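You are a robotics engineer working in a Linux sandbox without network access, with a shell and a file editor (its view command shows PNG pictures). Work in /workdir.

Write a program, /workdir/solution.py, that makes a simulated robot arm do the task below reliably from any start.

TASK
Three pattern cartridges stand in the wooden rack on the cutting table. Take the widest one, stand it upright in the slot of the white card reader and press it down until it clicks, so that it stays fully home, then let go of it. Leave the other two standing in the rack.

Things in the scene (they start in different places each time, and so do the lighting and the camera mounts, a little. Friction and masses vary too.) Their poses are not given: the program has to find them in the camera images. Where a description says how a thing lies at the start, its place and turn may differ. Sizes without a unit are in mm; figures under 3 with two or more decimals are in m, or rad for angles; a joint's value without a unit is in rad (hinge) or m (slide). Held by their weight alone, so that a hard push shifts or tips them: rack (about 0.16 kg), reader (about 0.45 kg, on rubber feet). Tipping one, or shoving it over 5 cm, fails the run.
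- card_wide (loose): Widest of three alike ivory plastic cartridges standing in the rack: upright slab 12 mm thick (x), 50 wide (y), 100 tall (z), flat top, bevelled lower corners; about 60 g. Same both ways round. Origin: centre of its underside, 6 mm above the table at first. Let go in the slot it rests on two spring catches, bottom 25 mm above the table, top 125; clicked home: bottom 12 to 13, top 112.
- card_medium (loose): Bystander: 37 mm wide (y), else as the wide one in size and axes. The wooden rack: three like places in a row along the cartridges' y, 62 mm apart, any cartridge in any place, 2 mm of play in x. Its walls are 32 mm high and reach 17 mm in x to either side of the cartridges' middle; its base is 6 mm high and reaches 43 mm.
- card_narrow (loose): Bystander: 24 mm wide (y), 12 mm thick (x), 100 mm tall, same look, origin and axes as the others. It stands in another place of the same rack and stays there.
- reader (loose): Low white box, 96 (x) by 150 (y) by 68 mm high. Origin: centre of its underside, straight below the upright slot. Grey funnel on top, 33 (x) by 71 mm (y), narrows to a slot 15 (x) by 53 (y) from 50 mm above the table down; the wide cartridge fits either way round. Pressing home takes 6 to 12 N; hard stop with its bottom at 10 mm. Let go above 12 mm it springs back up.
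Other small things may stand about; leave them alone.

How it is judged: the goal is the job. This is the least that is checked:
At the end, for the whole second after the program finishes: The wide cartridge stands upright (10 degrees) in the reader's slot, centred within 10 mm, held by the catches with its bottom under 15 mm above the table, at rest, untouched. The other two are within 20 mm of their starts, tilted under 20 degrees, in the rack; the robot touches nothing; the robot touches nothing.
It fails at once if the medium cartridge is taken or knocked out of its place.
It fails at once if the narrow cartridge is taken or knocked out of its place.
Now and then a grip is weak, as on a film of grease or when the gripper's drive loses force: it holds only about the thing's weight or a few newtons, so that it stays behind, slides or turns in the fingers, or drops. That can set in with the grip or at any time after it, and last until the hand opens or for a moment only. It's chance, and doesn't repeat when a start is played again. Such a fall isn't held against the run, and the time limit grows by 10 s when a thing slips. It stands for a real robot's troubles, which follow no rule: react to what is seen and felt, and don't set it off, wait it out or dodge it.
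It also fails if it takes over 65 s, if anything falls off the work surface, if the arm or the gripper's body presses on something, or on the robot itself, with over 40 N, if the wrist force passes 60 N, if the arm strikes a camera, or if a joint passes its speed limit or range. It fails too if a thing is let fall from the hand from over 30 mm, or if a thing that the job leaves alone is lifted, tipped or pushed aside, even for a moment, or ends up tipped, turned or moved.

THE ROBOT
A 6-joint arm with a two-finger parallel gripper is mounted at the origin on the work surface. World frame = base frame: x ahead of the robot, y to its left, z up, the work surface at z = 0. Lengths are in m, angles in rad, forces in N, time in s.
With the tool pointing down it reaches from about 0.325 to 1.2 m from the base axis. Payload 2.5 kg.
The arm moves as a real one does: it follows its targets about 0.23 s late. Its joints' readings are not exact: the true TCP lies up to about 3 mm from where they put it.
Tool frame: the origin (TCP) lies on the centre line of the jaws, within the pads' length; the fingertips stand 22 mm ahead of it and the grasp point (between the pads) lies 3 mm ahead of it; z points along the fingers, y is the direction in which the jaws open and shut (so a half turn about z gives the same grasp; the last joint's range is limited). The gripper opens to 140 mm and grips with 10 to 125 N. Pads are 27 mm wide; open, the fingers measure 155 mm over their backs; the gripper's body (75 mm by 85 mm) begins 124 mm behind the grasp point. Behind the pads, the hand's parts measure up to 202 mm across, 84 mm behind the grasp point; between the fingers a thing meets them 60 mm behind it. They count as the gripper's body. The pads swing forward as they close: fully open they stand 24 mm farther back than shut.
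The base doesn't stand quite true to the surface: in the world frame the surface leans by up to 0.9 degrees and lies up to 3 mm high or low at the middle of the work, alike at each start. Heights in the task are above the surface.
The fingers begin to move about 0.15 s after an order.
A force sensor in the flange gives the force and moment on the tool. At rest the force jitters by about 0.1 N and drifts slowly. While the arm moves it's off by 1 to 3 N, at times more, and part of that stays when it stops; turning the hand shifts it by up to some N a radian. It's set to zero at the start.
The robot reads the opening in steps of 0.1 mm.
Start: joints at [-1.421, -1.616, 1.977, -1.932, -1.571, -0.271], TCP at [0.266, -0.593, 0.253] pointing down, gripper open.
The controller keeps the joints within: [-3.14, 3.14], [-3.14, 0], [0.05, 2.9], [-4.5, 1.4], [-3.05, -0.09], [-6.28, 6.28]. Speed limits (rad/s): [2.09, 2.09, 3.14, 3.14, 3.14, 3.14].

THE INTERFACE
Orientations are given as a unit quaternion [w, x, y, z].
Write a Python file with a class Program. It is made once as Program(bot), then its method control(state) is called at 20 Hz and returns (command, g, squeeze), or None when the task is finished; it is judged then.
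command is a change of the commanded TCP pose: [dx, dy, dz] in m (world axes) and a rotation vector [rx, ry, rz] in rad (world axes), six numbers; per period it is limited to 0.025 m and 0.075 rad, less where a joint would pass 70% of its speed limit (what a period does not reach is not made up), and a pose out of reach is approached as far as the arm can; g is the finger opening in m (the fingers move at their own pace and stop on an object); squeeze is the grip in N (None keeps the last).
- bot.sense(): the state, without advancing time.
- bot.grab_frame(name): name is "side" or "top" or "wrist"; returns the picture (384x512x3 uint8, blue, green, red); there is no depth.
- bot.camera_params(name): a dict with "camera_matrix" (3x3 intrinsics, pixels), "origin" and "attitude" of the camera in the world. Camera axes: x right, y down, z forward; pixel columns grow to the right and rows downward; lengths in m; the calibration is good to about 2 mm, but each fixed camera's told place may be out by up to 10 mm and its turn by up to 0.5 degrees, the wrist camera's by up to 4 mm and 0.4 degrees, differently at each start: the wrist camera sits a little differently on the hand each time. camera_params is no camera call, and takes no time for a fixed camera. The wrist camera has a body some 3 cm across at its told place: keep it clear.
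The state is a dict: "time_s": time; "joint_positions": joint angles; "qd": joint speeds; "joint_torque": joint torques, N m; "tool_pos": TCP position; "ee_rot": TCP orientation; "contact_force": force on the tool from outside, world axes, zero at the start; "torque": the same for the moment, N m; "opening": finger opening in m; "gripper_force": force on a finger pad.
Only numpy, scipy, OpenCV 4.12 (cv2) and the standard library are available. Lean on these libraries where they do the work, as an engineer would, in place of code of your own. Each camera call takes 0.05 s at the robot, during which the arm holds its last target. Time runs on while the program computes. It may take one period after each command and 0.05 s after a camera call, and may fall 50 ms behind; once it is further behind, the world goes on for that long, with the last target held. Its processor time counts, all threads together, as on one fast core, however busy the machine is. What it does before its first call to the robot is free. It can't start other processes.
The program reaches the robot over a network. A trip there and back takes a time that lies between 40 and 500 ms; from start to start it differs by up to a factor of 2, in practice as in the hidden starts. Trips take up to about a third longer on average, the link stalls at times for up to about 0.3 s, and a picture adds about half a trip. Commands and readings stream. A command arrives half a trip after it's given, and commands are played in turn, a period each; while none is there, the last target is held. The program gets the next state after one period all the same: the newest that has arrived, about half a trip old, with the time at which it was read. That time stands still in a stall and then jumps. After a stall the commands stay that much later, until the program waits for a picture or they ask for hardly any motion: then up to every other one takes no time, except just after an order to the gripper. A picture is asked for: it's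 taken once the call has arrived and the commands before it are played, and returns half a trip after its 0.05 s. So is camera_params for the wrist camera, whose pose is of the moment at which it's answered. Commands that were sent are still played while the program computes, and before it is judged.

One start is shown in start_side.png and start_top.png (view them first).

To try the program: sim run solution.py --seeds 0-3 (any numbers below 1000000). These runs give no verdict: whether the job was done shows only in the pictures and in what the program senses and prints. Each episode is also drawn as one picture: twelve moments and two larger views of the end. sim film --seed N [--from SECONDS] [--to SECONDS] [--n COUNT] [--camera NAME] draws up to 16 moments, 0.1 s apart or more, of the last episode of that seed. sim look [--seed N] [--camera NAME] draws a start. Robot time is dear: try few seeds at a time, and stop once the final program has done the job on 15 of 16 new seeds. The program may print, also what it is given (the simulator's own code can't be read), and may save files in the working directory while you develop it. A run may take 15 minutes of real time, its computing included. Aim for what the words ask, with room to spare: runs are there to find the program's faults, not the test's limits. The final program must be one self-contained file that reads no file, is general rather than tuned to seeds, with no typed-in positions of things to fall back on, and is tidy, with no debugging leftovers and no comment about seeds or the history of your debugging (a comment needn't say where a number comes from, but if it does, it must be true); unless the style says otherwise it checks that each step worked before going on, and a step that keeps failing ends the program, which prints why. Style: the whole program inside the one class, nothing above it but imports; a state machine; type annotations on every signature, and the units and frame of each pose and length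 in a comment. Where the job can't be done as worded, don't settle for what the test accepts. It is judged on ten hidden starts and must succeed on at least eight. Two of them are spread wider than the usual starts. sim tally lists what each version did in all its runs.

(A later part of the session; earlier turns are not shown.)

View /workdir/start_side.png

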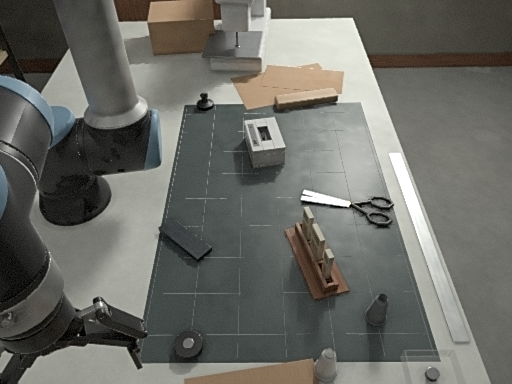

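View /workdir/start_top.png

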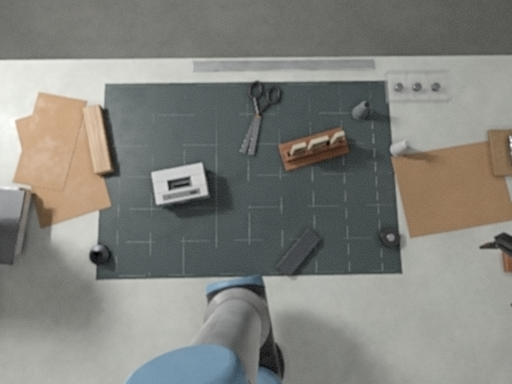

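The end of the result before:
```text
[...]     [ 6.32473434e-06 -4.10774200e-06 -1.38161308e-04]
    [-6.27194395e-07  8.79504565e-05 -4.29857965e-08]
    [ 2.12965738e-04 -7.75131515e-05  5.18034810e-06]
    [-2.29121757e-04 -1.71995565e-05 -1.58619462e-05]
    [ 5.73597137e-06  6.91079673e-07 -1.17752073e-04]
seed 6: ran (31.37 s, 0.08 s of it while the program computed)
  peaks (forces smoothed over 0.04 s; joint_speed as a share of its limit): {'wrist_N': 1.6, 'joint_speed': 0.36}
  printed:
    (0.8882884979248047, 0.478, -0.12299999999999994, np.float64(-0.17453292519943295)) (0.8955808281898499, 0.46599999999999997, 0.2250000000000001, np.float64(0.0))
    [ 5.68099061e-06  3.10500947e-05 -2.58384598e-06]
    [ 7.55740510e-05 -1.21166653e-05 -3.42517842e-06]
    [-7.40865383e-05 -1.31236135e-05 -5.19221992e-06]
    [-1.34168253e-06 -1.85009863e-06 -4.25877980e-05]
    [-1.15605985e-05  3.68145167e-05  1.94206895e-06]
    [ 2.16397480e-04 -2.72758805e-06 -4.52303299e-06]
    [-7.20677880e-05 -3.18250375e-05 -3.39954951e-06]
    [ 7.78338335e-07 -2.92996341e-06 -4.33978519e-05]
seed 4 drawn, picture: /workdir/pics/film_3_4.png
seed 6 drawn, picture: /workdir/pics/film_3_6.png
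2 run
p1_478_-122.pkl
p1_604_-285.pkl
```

```bash
cd /workdir; python3 - <<'E'
import cv2,numpy as np,pickle,glob
from scipy.spatial.transform import Rotation as R
def rot(q): return R.from_quat([q[1],q[2],q[3],q[0]])
np.set_printoptions(precision=4,suppress=True)
for j,f in enumerate(sorted(glob.glob('d/p1*'))):
    L=pickle.load(open(f,'rb'))
    im=[l[1] for l in L[3:]]
    cv2.imwrite(f'm{j}.png',np.vstack([np.hstack(im[i*4:i*4+4]) for i in range(3)]))
    print(L[2][2]['camera_matrix'])
    for n,i,c,st in L[2:]:
        r=rot(st['ee_rot']);print(n,r.inv().apply(c['origin']-st['tool_pos']),(r.inv()*rot(c['attitude'])).as_euler('ZYX',degrees=True),st['opening'],st['contact_force'],st['time_s'])
E
```

View /workdir/m0.png

View /workdir/m1.png

```text
[[373.0176   0.     250.6728]
 [  0.     373.0176 185.5753]
 [  0.       0.       1.    ]]
start [ 0.0762 -0.0051 -0.2001] [ 90.0042   0.0188 -13.2502] 0.140049 [ 0.2982 -0.0508 -0.001 ] 1.1
reader0 [ 0.0762 -0.0051 -0.2001] [ 90.0045   0.019  -13.2504] 0.140049 [ 2.1958 -2.1278  0.0698] 4.9667
reader1 [ 0.0762 -0.0051 -0.2001] [ 90.0041   0.019  -13.2503] 0.140049 [ 1.6499 -1.6788  0.1154] 7.1083
reader2 [ 0.0762 -0.0051 -0.2001] [ 90.004    0.0189 -13.2504] 0.140049 [ 2.5552 -1.9197  0.3024] 9.05
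reader3 [ 0.0762 -0.0051 -0.2001] [ 90.0041   0.0191 -13.2504] 0.140049 [ 1.76   -1.5399  0.8044] 10.9833
rack0 [ 0.0762 -0.0051 -0.2001] [ 90.0038   0.019  -13.2503] 0.140049 [ 1.708  -1.5762  0.4235] 15.575
rack1 [ 0.0762 -0.0051 -0.2001] [ 90.0044   0.0193 -13.2503] 0.140049 [ 1.077  -1.422   0.1834] 17.7417
rack2 [ 0.0762 -0.0051 -0.2001] [ 90.0039   0.0184 -13.2504] 0.140049 [ 1.8355 -1.1148  0.0261] 19.6917
rack3 [ 0.0762 -0.0051 -0.2001] [ 90.0043   0.019  -13.2503] 0.140049 [ 1.71   -1.308   0.4737] 21.625
g0.06 [ 0.0762 -0.0051 -0.2001] [ 90.0042   0.0187 -13.2504] 0.059983 [ 1.7713 -0.8525 -0.5388] 24.7583
g0.03 [ 0.0762 -0.0051 -0.2001] [ 90.0041   0.0189 -13.2504] 0.030058 [ 1.4768 -1.01   -0.5499] 26.5
g0.012 [ 0.0762 -0.0051 -0.2001] [ 90.0039   0.0187 -13.2503] 0.011970000000000001 [ 1.5349 -1.06   -0.6987] 28.2333
g0 [ 0.0762 -0.0051 -0.2001] [ 90.0041   0.0187 -13.2505] 0.0 [ 1.752  -1.0824 -0.4783] 29.975
[[373.0176   0.     250.6728]
 [  0.     373.0176 185.5753]
 [  0.       0.       1.    ]]
start [ 0.0762 -0.0051 -0.2001] [ 90.0041   0.0189 -13.2501] 0.140049 [0.0375 0.1652 0.0191] 1.775
reader0 [ 0.0762 -0.0051 -0.2001] [ 90.004    0.0191 -13.2504] 0.140049 [-0.7124  2.3139 -0.2443] 5.575
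reader1 [ 0.0762 -0.0051 -0.2001] [ 90.0043   0.0189 -13.2505] 0.140049 [-0.7877  2.7072 -0.0328] 8.0167
reader2 [ 0.0762 -0.0051 -0.2001] [ 90.004    0.0191 -13.2504] 0.140049 [-0.032   2.7352  0.3018] 10.2833
reader3 [ 0.0762 -0.0051 -0.2001] [ 90.0039   0.0189 -13.2504] 0.140049 [-0.5451  2.7401  0.4579] 12.5417
rack0 [ 0.0762 -0.0051 -0.2001] [ 90.0038   0.0191 -13.2504] 0.140049 [-0.4162  2.8048 -0.0722] 18.35
rack1 [ 0.0762 -0.0051 -0.2001] [ 90.0042   0.0188 -13.2504] 0.140049 [-1.0955  3.6622 -0.2195] 20.8167
rack2 [ 0.0762 -0.0051 -0.2001] [ 90.004    0.0188 -13.2504] 0.140049 [-0.2484  3.36    0.2673] 23.0917
rack3 [ 0.0762 -0.0051 -0.2001] [ 90.004    0.0191 -13.2502] 0.140049 [-0.9905  3.2256  0.2701] 25.325
g0.06 [ 0.0762 -0.0051 -0.2001] [ 90.0042   0.0188 -13.2504] 0.059983 [-0.7697  3.2097 -0.5495] 28.775
g0.03 [ 0.0762 -0.0051 -0.2001] [ 90.0041   0.0188 -13.2504] 0.030058 [-0.8225  3.4996 -0.2932] 30.8333
g0.012 [ 0.0762 -0.0051 -0.2001] [ 90.004    0.0189 -13.2503] 0.011970000000000001 [-0.9342  3.2533 -0.5632] 32.8667
g0 [ 0.0762 -0.0051 -0.2001] [ 90.0042   0.0189 -13.2505] 0.0 [-0.9955  3.3426 -0.6167] 34.9
```

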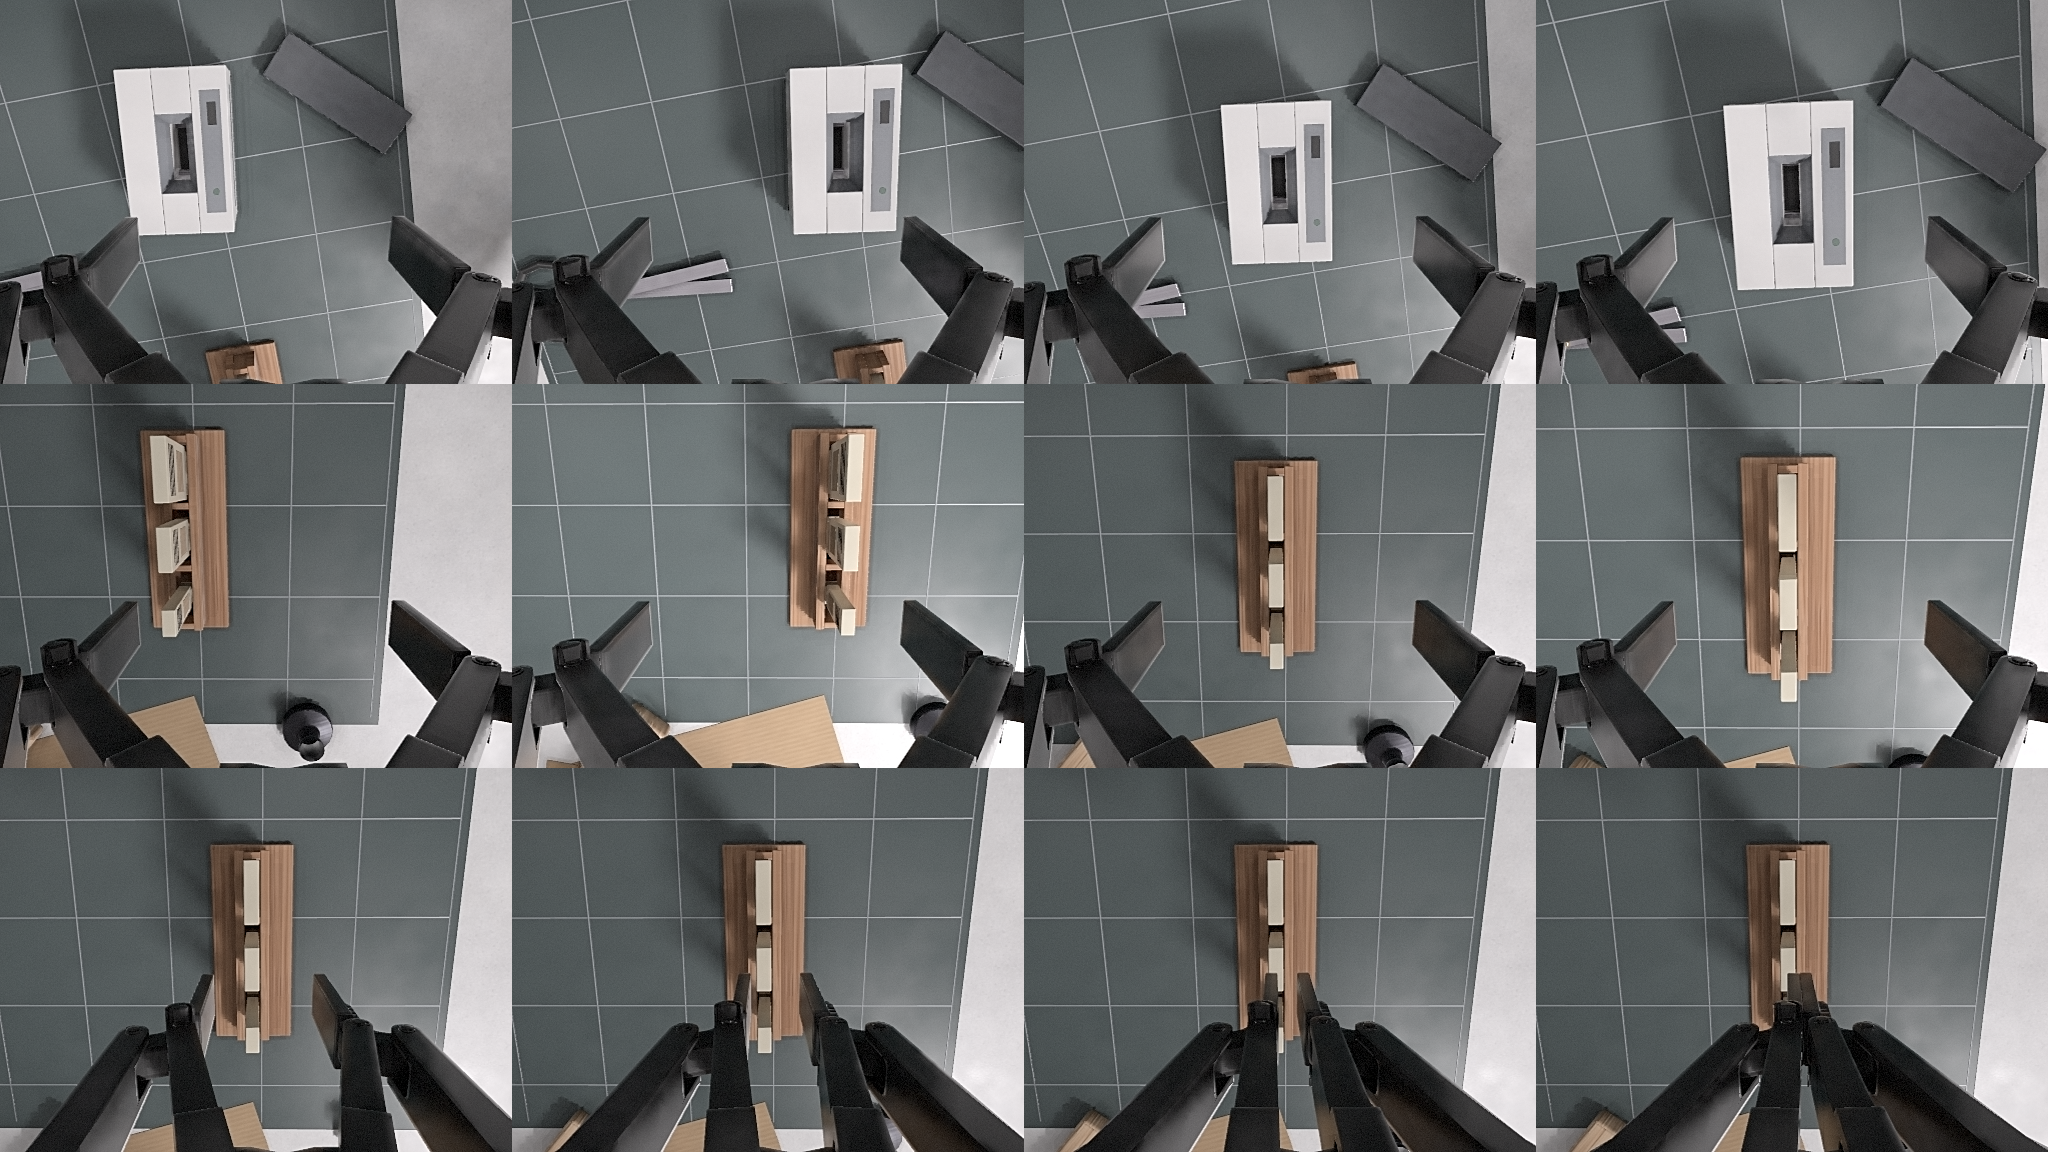

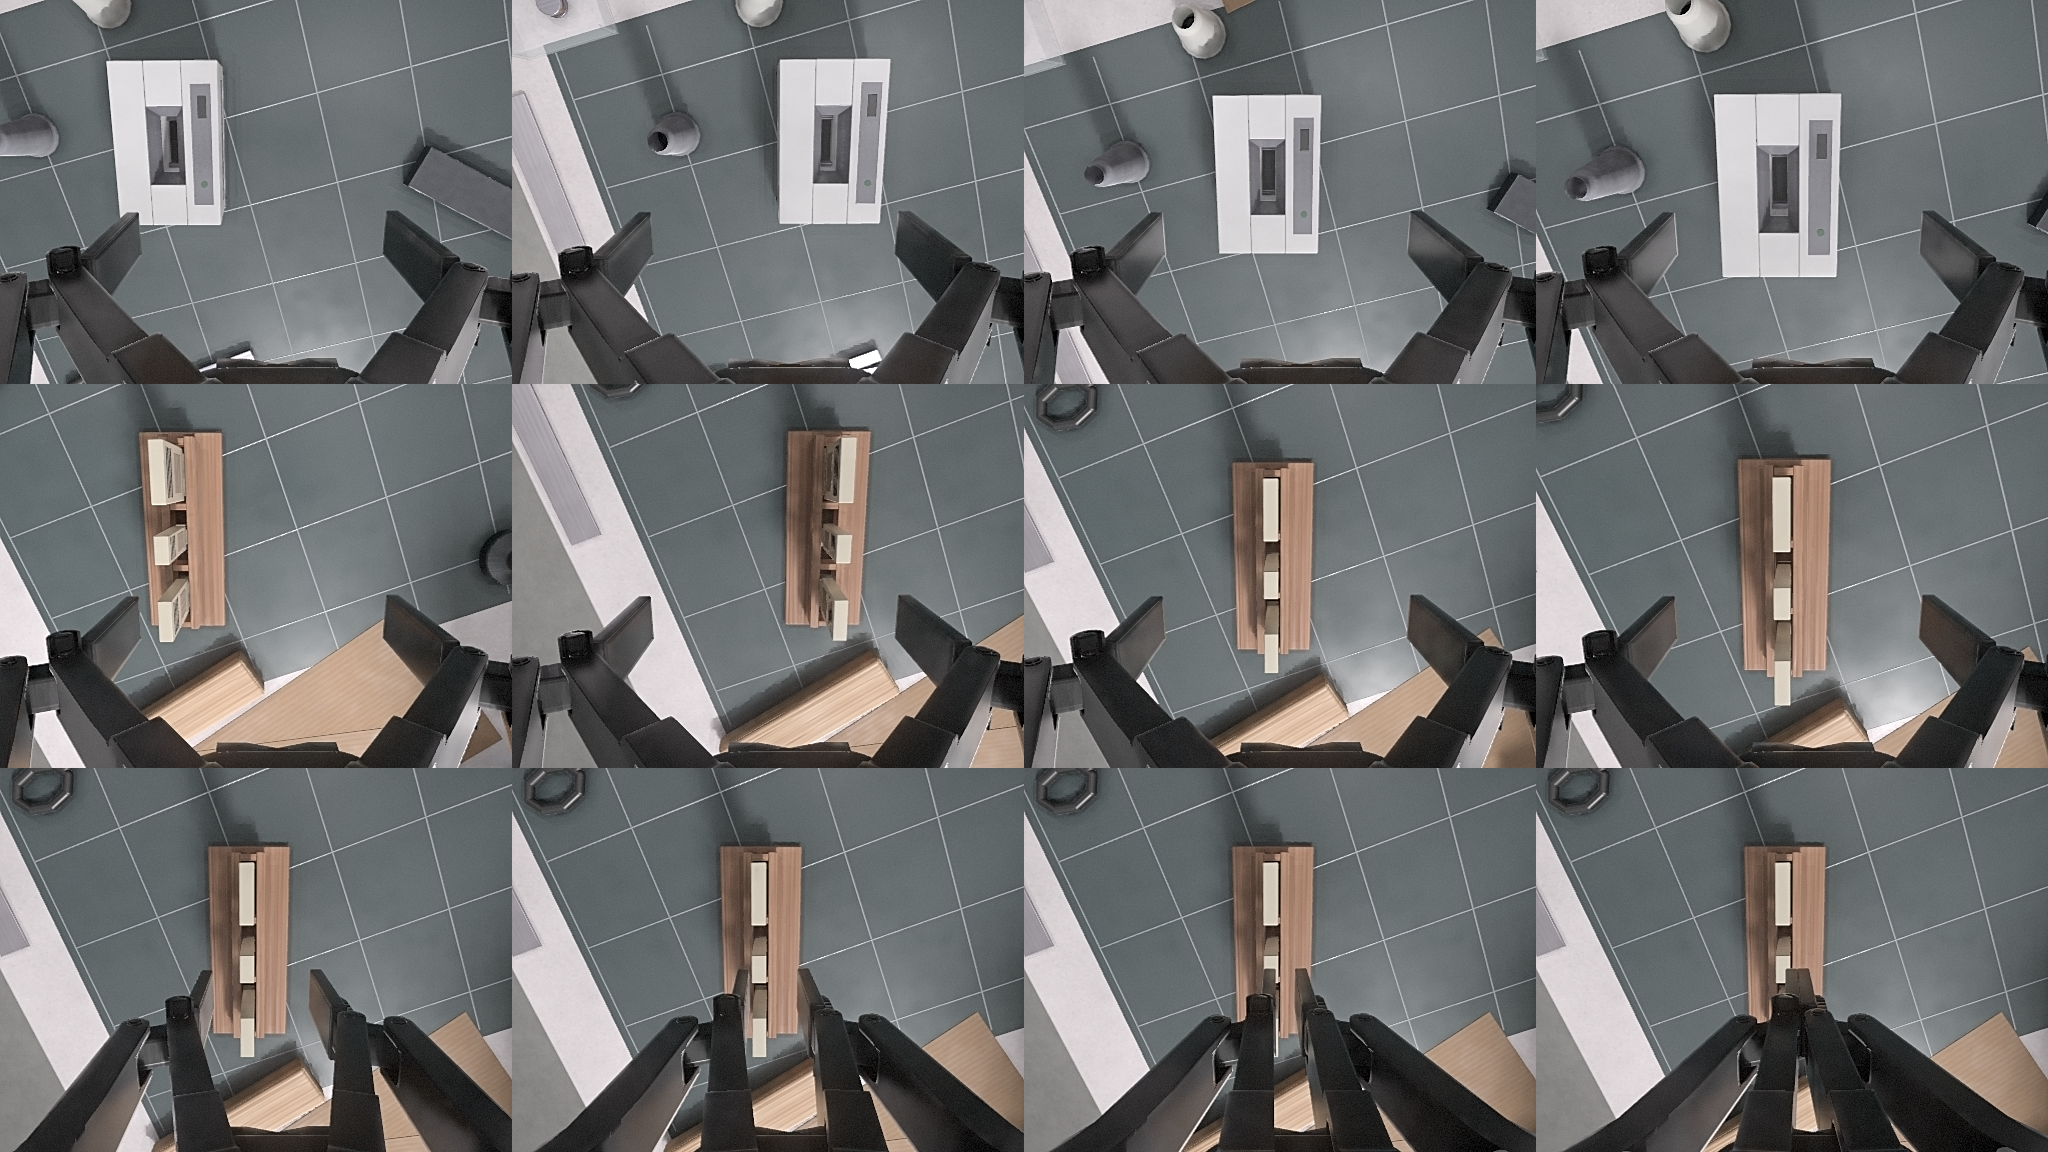

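```bash
cd /workdir; python3 - <<'E'
import cv2,numpy as np,pickle,glob
rows=[]
for j,f in enumerate(sorted(glob.glob('d/p1*'))):
    L={l[0]:l[1] for l in pickle.load(open(f,'rb'))}
    z=lambda n,x,y:cv2.resize(L[n][y:y+260,x:x+130],None,fx=3,fy=3,interpolation=cv2.INTER_CUBIC)
    rows.append(np.hstack([z('rack3',185,65),z('rack0',120,30),z('reader3',185,60),z('reader3',40,124),z('reader3',360,124)]))
cv2.imwrite('m.png',np.vstack(rows))
E
```

View /workdir/m.png

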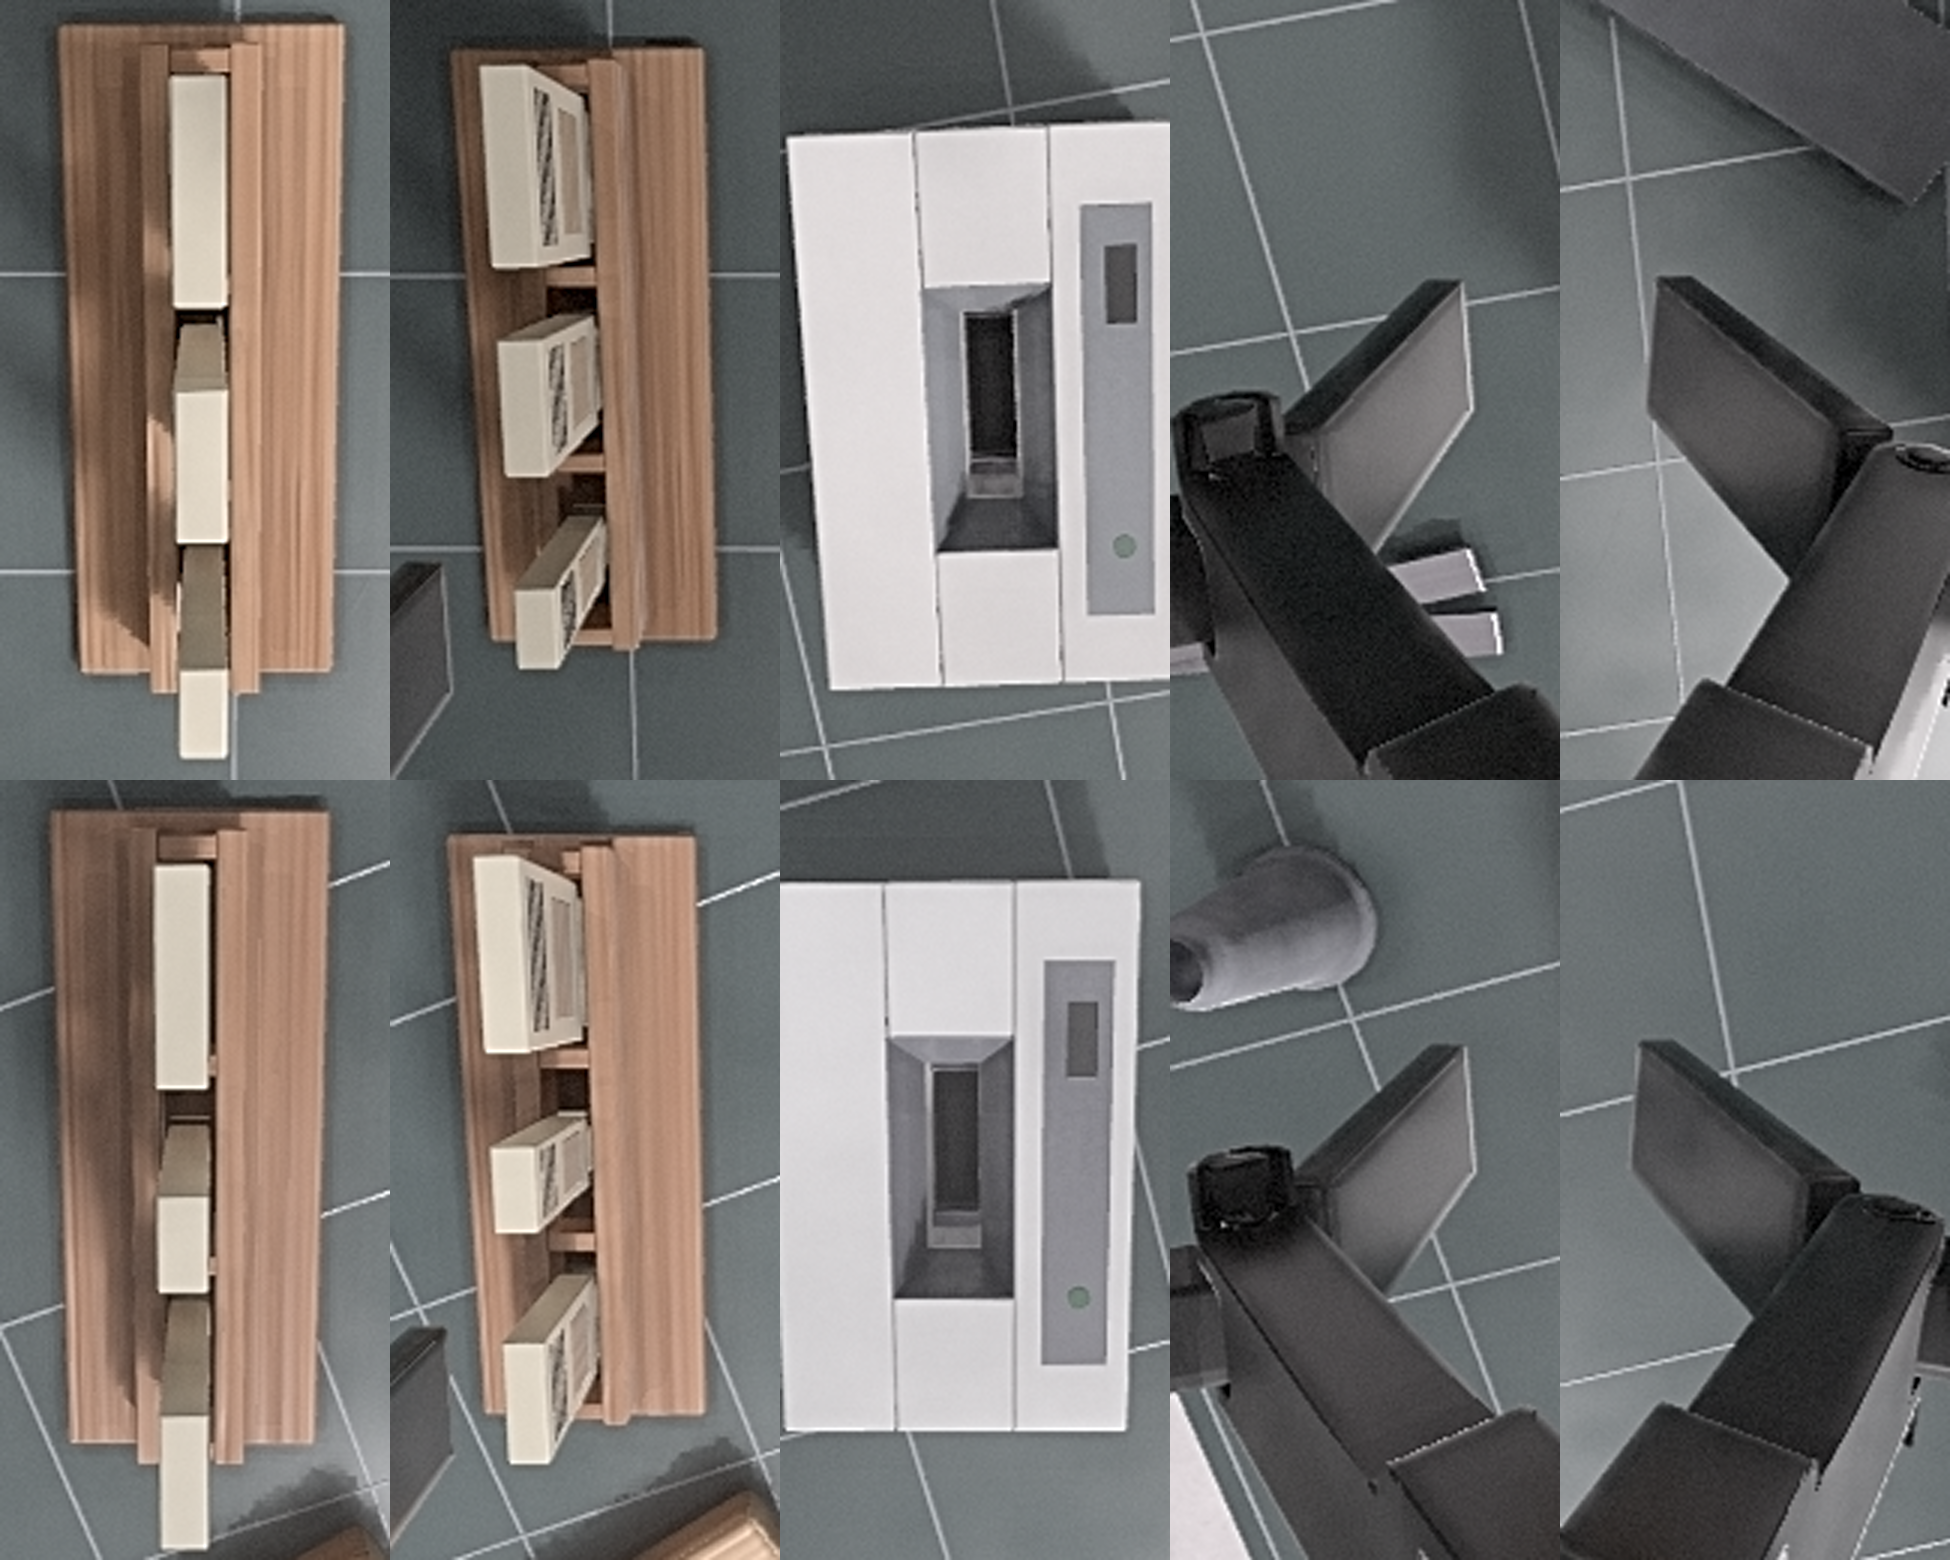

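```bash
cd /workdir; cat > vis.py <<'E'
import cv2,numpy as np,pickle,glob,time
from scipy.spatial.transform import Rotation as R
from scipy.optimize import least_squares
np.set_printoptions(precision=2,suppress=True,linewidth=160)
def P(p=(0,0,0),rv=(0,0,0)):
    T=np.eye(4);T[:3,:3]=R.from_rotvec(rv).as_matrix();T[:3,3]=p;return T
def Q(p,q): return P(p,R.from_quat([q[1],q[2],q[3],q[0]]).as_rotvec())
def proj(K,T,pts):
    c=(pts@T[:3,:3].T+T[:3,3])@K.T; return c[...,:2]/c[...,2:]
def rect(hx,hy,z,y=0):
    c=np.array([[hx,y+hy,z],[-hx,y+hy,z],[-hx,y-hy,z],[hx,y-hy,z]]);return np.stack([c,np.roll(c,-1,0)],1)
def fit(views,T0,segs,signs,sigma,reaches=(8,4,2),n=10):
    t=np.linspace(.12,.88,n)[None,:,None]
    pts=(segs[:,:1]*(1-t)+segs[:,1:]*t).reshape(-1,3); d=np.repeat(segs[:,1]-segs[:,0],n,0); sg=np.repeat(signs,n)
    x=np.zeros(6);sigma=np.array(sigma)
    pose=lambda x:T0@P(x[:3]*sigma[:3],x[3:]*sigma[3:])
    for r in reaches:
        obs=[]
        for im,K,C in views:
            Ci=np.linalg.inv(C);u=proj(K,Ci@pose(x),pts);tg=proj(K,Ci@pose(x),pts+.01*d)-u;tg/=np.linalg.norm(tg,axis=1)[:,None]
            nr=np.c_[-tg[:,1],tg[:,0]];s=np.arange(-r-1,r+1.01,.25)
            pr=0
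            for k in(-1,0,1):
                m=(u[:,None]+k*tg[:,None]+s[None,:,None]*nr[:,None]).astype(np.float32)
                pr=pr+cv2.remap(im,m[...,0],m[...,1],cv2.INTER_CUBIC,borderMode=cv2.BORDER_REPLICATE)/3
            g=pr[:,:-8]-pr[:,8:]; g=np.where(sg[:,None]==0,abs(g),g*sg[:,None])
            i=g.argmax(1);pk=g.max(1)
            w=np.clip(g-0.7*pk[:,None],0,None)*(abs(np.arange(g.shape[1])-i[:,None])<=4)+1e-9
            off=(w*s[4:-4]).sum(1)/w.sum(1)
            obs.append((K,Ci,u+off[:,None]*nr,nr,np.clip(pk/25,0,1)))
        def res(x): 
            T=pose(x);return np.concatenate([((proj(K,Ci@T,pts)-u)*nr).sum(1)*w for K,Ci,u,nr,w in obs]+[x*.5])
        o=least_squares(res,x,loss='soft_l1' if r>2 else 'cauchy',f_scale=.5,max_nfev=12);x=o.x
    W=np.concatenate([o_[4] for o_ in obs]); e=o.fun[:-6]/np.maximum(W,1e-6)
    return pose(x),np.mean((abs(e)<1)&(W>.4)),e.reshape(len(views),len(segs),n)
def draw(im,K,C,T,segs,z=3):
    im=cv2.resize(im,None,fx=z,fy=z,interpolation=cv2.INTER_CUBIC)
    for a,b in (proj(K,np.linalg.inv(C)@T,segs)+.5)*z-.5: cv2.line(im,tuple(np.round(a).astype(int)),tuple(np.round(b).astype(int)),(0,0,255),1)
    return im
def pads(hx=.0135,tip=-.002,y=.07,th=.0075,L=.04):
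    s=[]
    for k in(1,-1):
        s+=[[[hx,k*y,tip],[hx,k*(y+th),tip]],[[hx,k*y,tip],[-hx,k*y,tip]],[[hx,k*(y+th),tip],[hx,k*(y+th),tip-L]],[[-hx,k*y,tip],[-hx,k*y,tip-.025]]]
    return np.array(s)
gray=lambda im:cv2.cvtColor(im,cv2.COLOR_BGR2GRAY).astype(np.float32)
if __name__=='__main__':
  out=[]
  for f,rd,rk in(('d/p1_478_-122.pkl',(.478,-.123,-.17),(.466,.225,0)),('d/p1_604_-285.pkl',(.604,-.285,-.26),(.667,.258,-.35))):
    L={l[0]:l[1:] for l in pickle.load(open(f,'rb'))}
    im,c,st=L['start'];K=c['camera_matrix'];tool=lambda n:Q(L[n][2]['tool_pos'],L[n][2]['ee_rot'])
    M=np.linalg.inv(tool('start'))@Q(c['origin'],c['attitude'])
    names=['start','reader2','reader3','rack2','rack3']
    for ns in [[n] for n in names]+[names]:
        D,q,e=fit([(gray(L[n][0]),K,M) for n in ns],np.eye(4),pads(),np.zeros(8),[.003]*3+[1e-5,1e-5,.005])
        print(ns,D[:3,3]*1e3,np.degrees(R.from_matrix(D[:3,:3]).as_rotvec()),q,np.median(e,(0,2)))
    out.append(draw(L['start'][0],K,M,D,pads())[570:950]);out.append(draw(L['rack3'][0],K,M,D,pads())[570:950])
    M=np.linalg.inv(D)@M
    segs=np.r_[rect(.048,.075,.068),rect(.0165,.0355,.068)]
    for ns in [['reader%d'%i] for i in range(4)]+[['reader%d'%i for i in range(4)]]:
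        t=time.time()
        T,q,e=fit([(gray(L[n][0]),K,tool(n)@M) for n in ns],P([rd[0],rd[1],0],[0,0,rd[2]]),segs,np.r_[[-1]*4,[1]*4],[.01]*3+[.01,.01,.1],(16,8,4,2))
        print(ns,(T@[0,0,.068,1])[:3]*1e3,np.degrees(R.from_matrix(T[:3,:3]).as_rotvec()),q,np.median(e,(0,2)),time.time()-t)
    red=lambda im:(lambda f:600*(f[...,2]-f[...,1])/(f.sum(2)+30))(im.astype(np.float32))
    segs=rect(.043,.1,.006)
    for ns in [['rack%d'%i] for i in range(4)]+[['rack%d'%i for i in range(4)]]:
        T,q,e=fit([(red(L[n][0]),K,tool(n)@M) for n in ns],P([rk[0],rk[1],0],[0,0,rk[2]]),segs,np.r_[[-1]*4],[.01]*3+[.01,.01,.1],(16,8,4,2))
        print(ns,T[:3,3]*1e3,np.degrees(R.from_matrix(T[:3,:3]).as_rotvec()),q,np.median(e,(0,2)))
    for y,w in zip((-.062,0,.062),(.05,.037,.024) if '478' in f else (.05,.024,.037)):
        C,q,e=fit([(gray(L[n][0]),K,tool(n)@M) for n in ns],T@P([0,y,.106]),rect(.006,w/2,0),np.r_[[-1]*4],[.003]*3+[1e-4,1e-4,.05],(4,3,2))
        print((np.linalg.inv(T)@C)[:3,3]*1e3,q,np.median(e,(0,2)))
  cv2.imwrite('m.png',np.vstack(out))
E
python3 vis.py
```

View /workdir/m.png

```text
['start'] [-1.14  2.67 -1.58] [-0.   0.  -0.1] 0.6125 [ 0.17  0.1  -0.45  1.52  0.01  0.05  1.75 -1.29]
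['reader2'] [-0.26  2.89 -2.37] [-0.    0.    0.09] 0.6875 [-0.07  0.01 -1.76  0.44  0.18  0.    1.78 -0.36]
['reader3'] [-0.91  2.88 -1.99] [ 0.    0.   -0.26] 0.725 [ 0.03  0.03 -1.3   0.68 -0.12 -0.14  0.28 -1.66]
['rack2'] [-0.58  2.11 -3.07] [ 0.    0.   -0.26] 0.675 [ 0.04 -0.01 -1.01  1.31 -0.12 -0.1   1.79 -0.09]
['rack3'] [-0.58  2.12 -3.06] [ 0.    0.   -0.23] 0.7 [ 0.11  0.07 -0.87  1.37 -0.14 -0.09  1.79 -0.06]
['start', 'reader2', 'reader3', 'rack2', 'rack3'] [-1.02  2.75 -1.68] [ 0.    0.   -0.23] 0.6675 [ 0.12  0.01 -0.92  1.03 -0.1  -0.21  0.35 -1.51]
['reader0'] [ 484.27 -124.33   66.82] [ 0.52  0.2  -7.98] 0.825 [ 0.1  -0.28  0.26  0.15 -0.06  0.   -0.35 -0.64] 0.031033754348754883
['reader1'] [ 484.63 -124.79   65.55] [ 0.94 -7.73 -8.29] 0.7 [-0.3   0.13  0.1   0.09 -0.12 -1.81 -0.27 -0.04] 0.03563189506530762
['reader2'] [ 476.27 -126.02   89.51] [-5.05  0.5  -8.42] 0.45 [ 0.17 -0.66  0.94 -0.05 -0.22 -0.06 -1.43  0.  ] 0.03161311149597168
['reader3'] [ 477.78 -126.61   80.09] [ 7.74 -6.14 -3.35] 0.425 [-0.01 -0.11 -0.26 -0.28  1.15 -0.37  0.89 -0.76] 0.03255820274353027
['reader0', 'reader1', 'reader2', 'reader3'] [ 480.16 -124.32   66.18] [  3.18 -12.61  -7.47] 0.55625 [-0.39  1.21 -0.21 -0.83  0.09 -0.61  0.03 -0.23] 0.12997221946716309
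['rack0'] [468.93 228.76 -29.29] [-0.    0.01  0.09] 0.3 [-0.73 -1.56  0.12 -0.03]
['rack1'] [477.88 231.09  -4.91] [ -0.04 -17.03   2.37] 0.25 [0.05 0.03 0.3  0.  ]
['rack2'] [ 468.21  230.35 -107.01] [ 0.09 -0.01 -3.36] 0.225 [-0.08  0.96 -0.26  0.11]
['rack3'] [473.82 230.37 -64.12] [ 0.04  0.01 -0.14] 0.175 [ 0.15  0.39 -0.39  0.25]
['rack0', 'rack1', 'rack2', 'rack3'] [471.98 226.64 -41.81] [ 3.37 -0.16  1.12] 0.125 [0.   0.   0.   0.54]
[ -2.4  -64.94 100.37] 0.4125 [-0.04  0.11 -0.05 -1.21]
[-1.14 -1.   97.1 ] 0.475 [ 0.01 -0.09  0.   -0.36]
[  1.46  58.61 116.06] 0.31875 [-0.17 -0.45 -0.04 -0.47]
['start'] [0.23 1.77 3.83] [ 0.    0.   -0.22] 0.575 [ 0.12  0.04 -1.15  1.16 -0.08 -0.14  0.7  -1.49]
['reader2'] [0.46 1.89 3.66] [ 0.    0.   -0.45] 0.7375 [ 0.04 -0.02 -1.94  0.19 -0.16 -0.17  0.27 -1.64]
['reader3'] [0.35 1.86 3.65] [ 0.    0.   -0.36] 0.6875 [ 0.02 -0.02 -1.57  0.91 -0.16 -0.11  0.29 -1.68]
['rack2'] [0.64 1.11 2.72] [ 0.    0.   -0.34] 0.5625 [ 0.07  0.05 -1.16  1.13 -0.07 -0.03  1.73 -1.89]
['rack3'] [0.6  1.11 2.84] [ 0.    0.   -0.34] 0.6125 [ 0.07  0.02 -1.09  1.13 -0.12 -0.14  1.71 -0.19]
['start', 'reader2', 'reader3', 'rack2', 'rack3'] [0.29 1.81 3.87] [ 0.    0.   -0.36] 0.67 [ 0.02 -0.04 -1.44  0.69 -0.15 -0.3   0.29 -1.6 ]
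['reader0'] [ 608.61 -292.75   70.73] [  5.75 -15.46 -12.63] 0.6 [ 0.54 -0.83 -0.01 -0.27  0.69 -0.45  0.09 -2.16] 0.048839569091796875
['reader1'] [ 612.06 -291.1    77.  ] [ -3.63  -0.22 -14.84] 0.5 [ 0.11  1.78 -0.3  -1.14 -0.07  0.02  0.74  2.02] 0.03935074806213379
['reader2'] [ 608.58 -292.12   62.88] [  1.35  -0.01 -14.93] 0.6 [ 0.05  0.02 -0.11 -0.01 -0.47  0.11 -0.1   1.75] 0.03439974784851074
['reader3'] [ 608.42 -292.44   63.12] [  2.12  -0.02 -15.04] 0.5625 [ 0.02  0.55 -0.07  1.95 -0.72  0.11 -0.15  2.46] 0.03200531005859375
['reader0', 'reader1', 'reader2', 'reader3'] [ 608.59 -292.19   64.09] [  1.     0.22 -14.84] 0.5625 [ 0.12  0.38  0.03 -1.14 -0.2   0.11 -0.19  1.62] 0.057698965072631836
['rack0'] [671.23 266.25  -9.35] [  0.05   0.02 -20.2 ] 0.2 [ 1.07 -1.19  0.68  0.18]
['rack1'] [671.36 265.4   -8.78] [ -0.01   0.01 -18.34] 0.125 [ 0.51 -0.53  0.38  0.05]
['rack2'] [649.7  275.44 -39.17] [ -0.01   0.01 -20.13] 0.2 [-0.01 -1.28 -0.04 -0.08]
['rack3'] [651.93 272.48 -41.9 ] [ -0.     0.01 -18.01] 0.175 [ 0.31 -0.27  0.3   0.46]
['rack0', 'rack1', 'rack2', 'rack3'] [665.45 267.55 -13.26] [ -0.26   0.07 -13.32] 0.10625 [ 0.   -0.48 -0.27  0.01]
[ -0.58 -63.17 107.49] 0.2125 [ 0.    0.   -0.51 -0.07]
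[  2.79  -0.21 113.5 ] 0.375 [ 0.49 -0.18 -1.25  0.08]
[  1.03  67.53 103.16] 0.25625 [0.03 0.25 0.   0.42]
```

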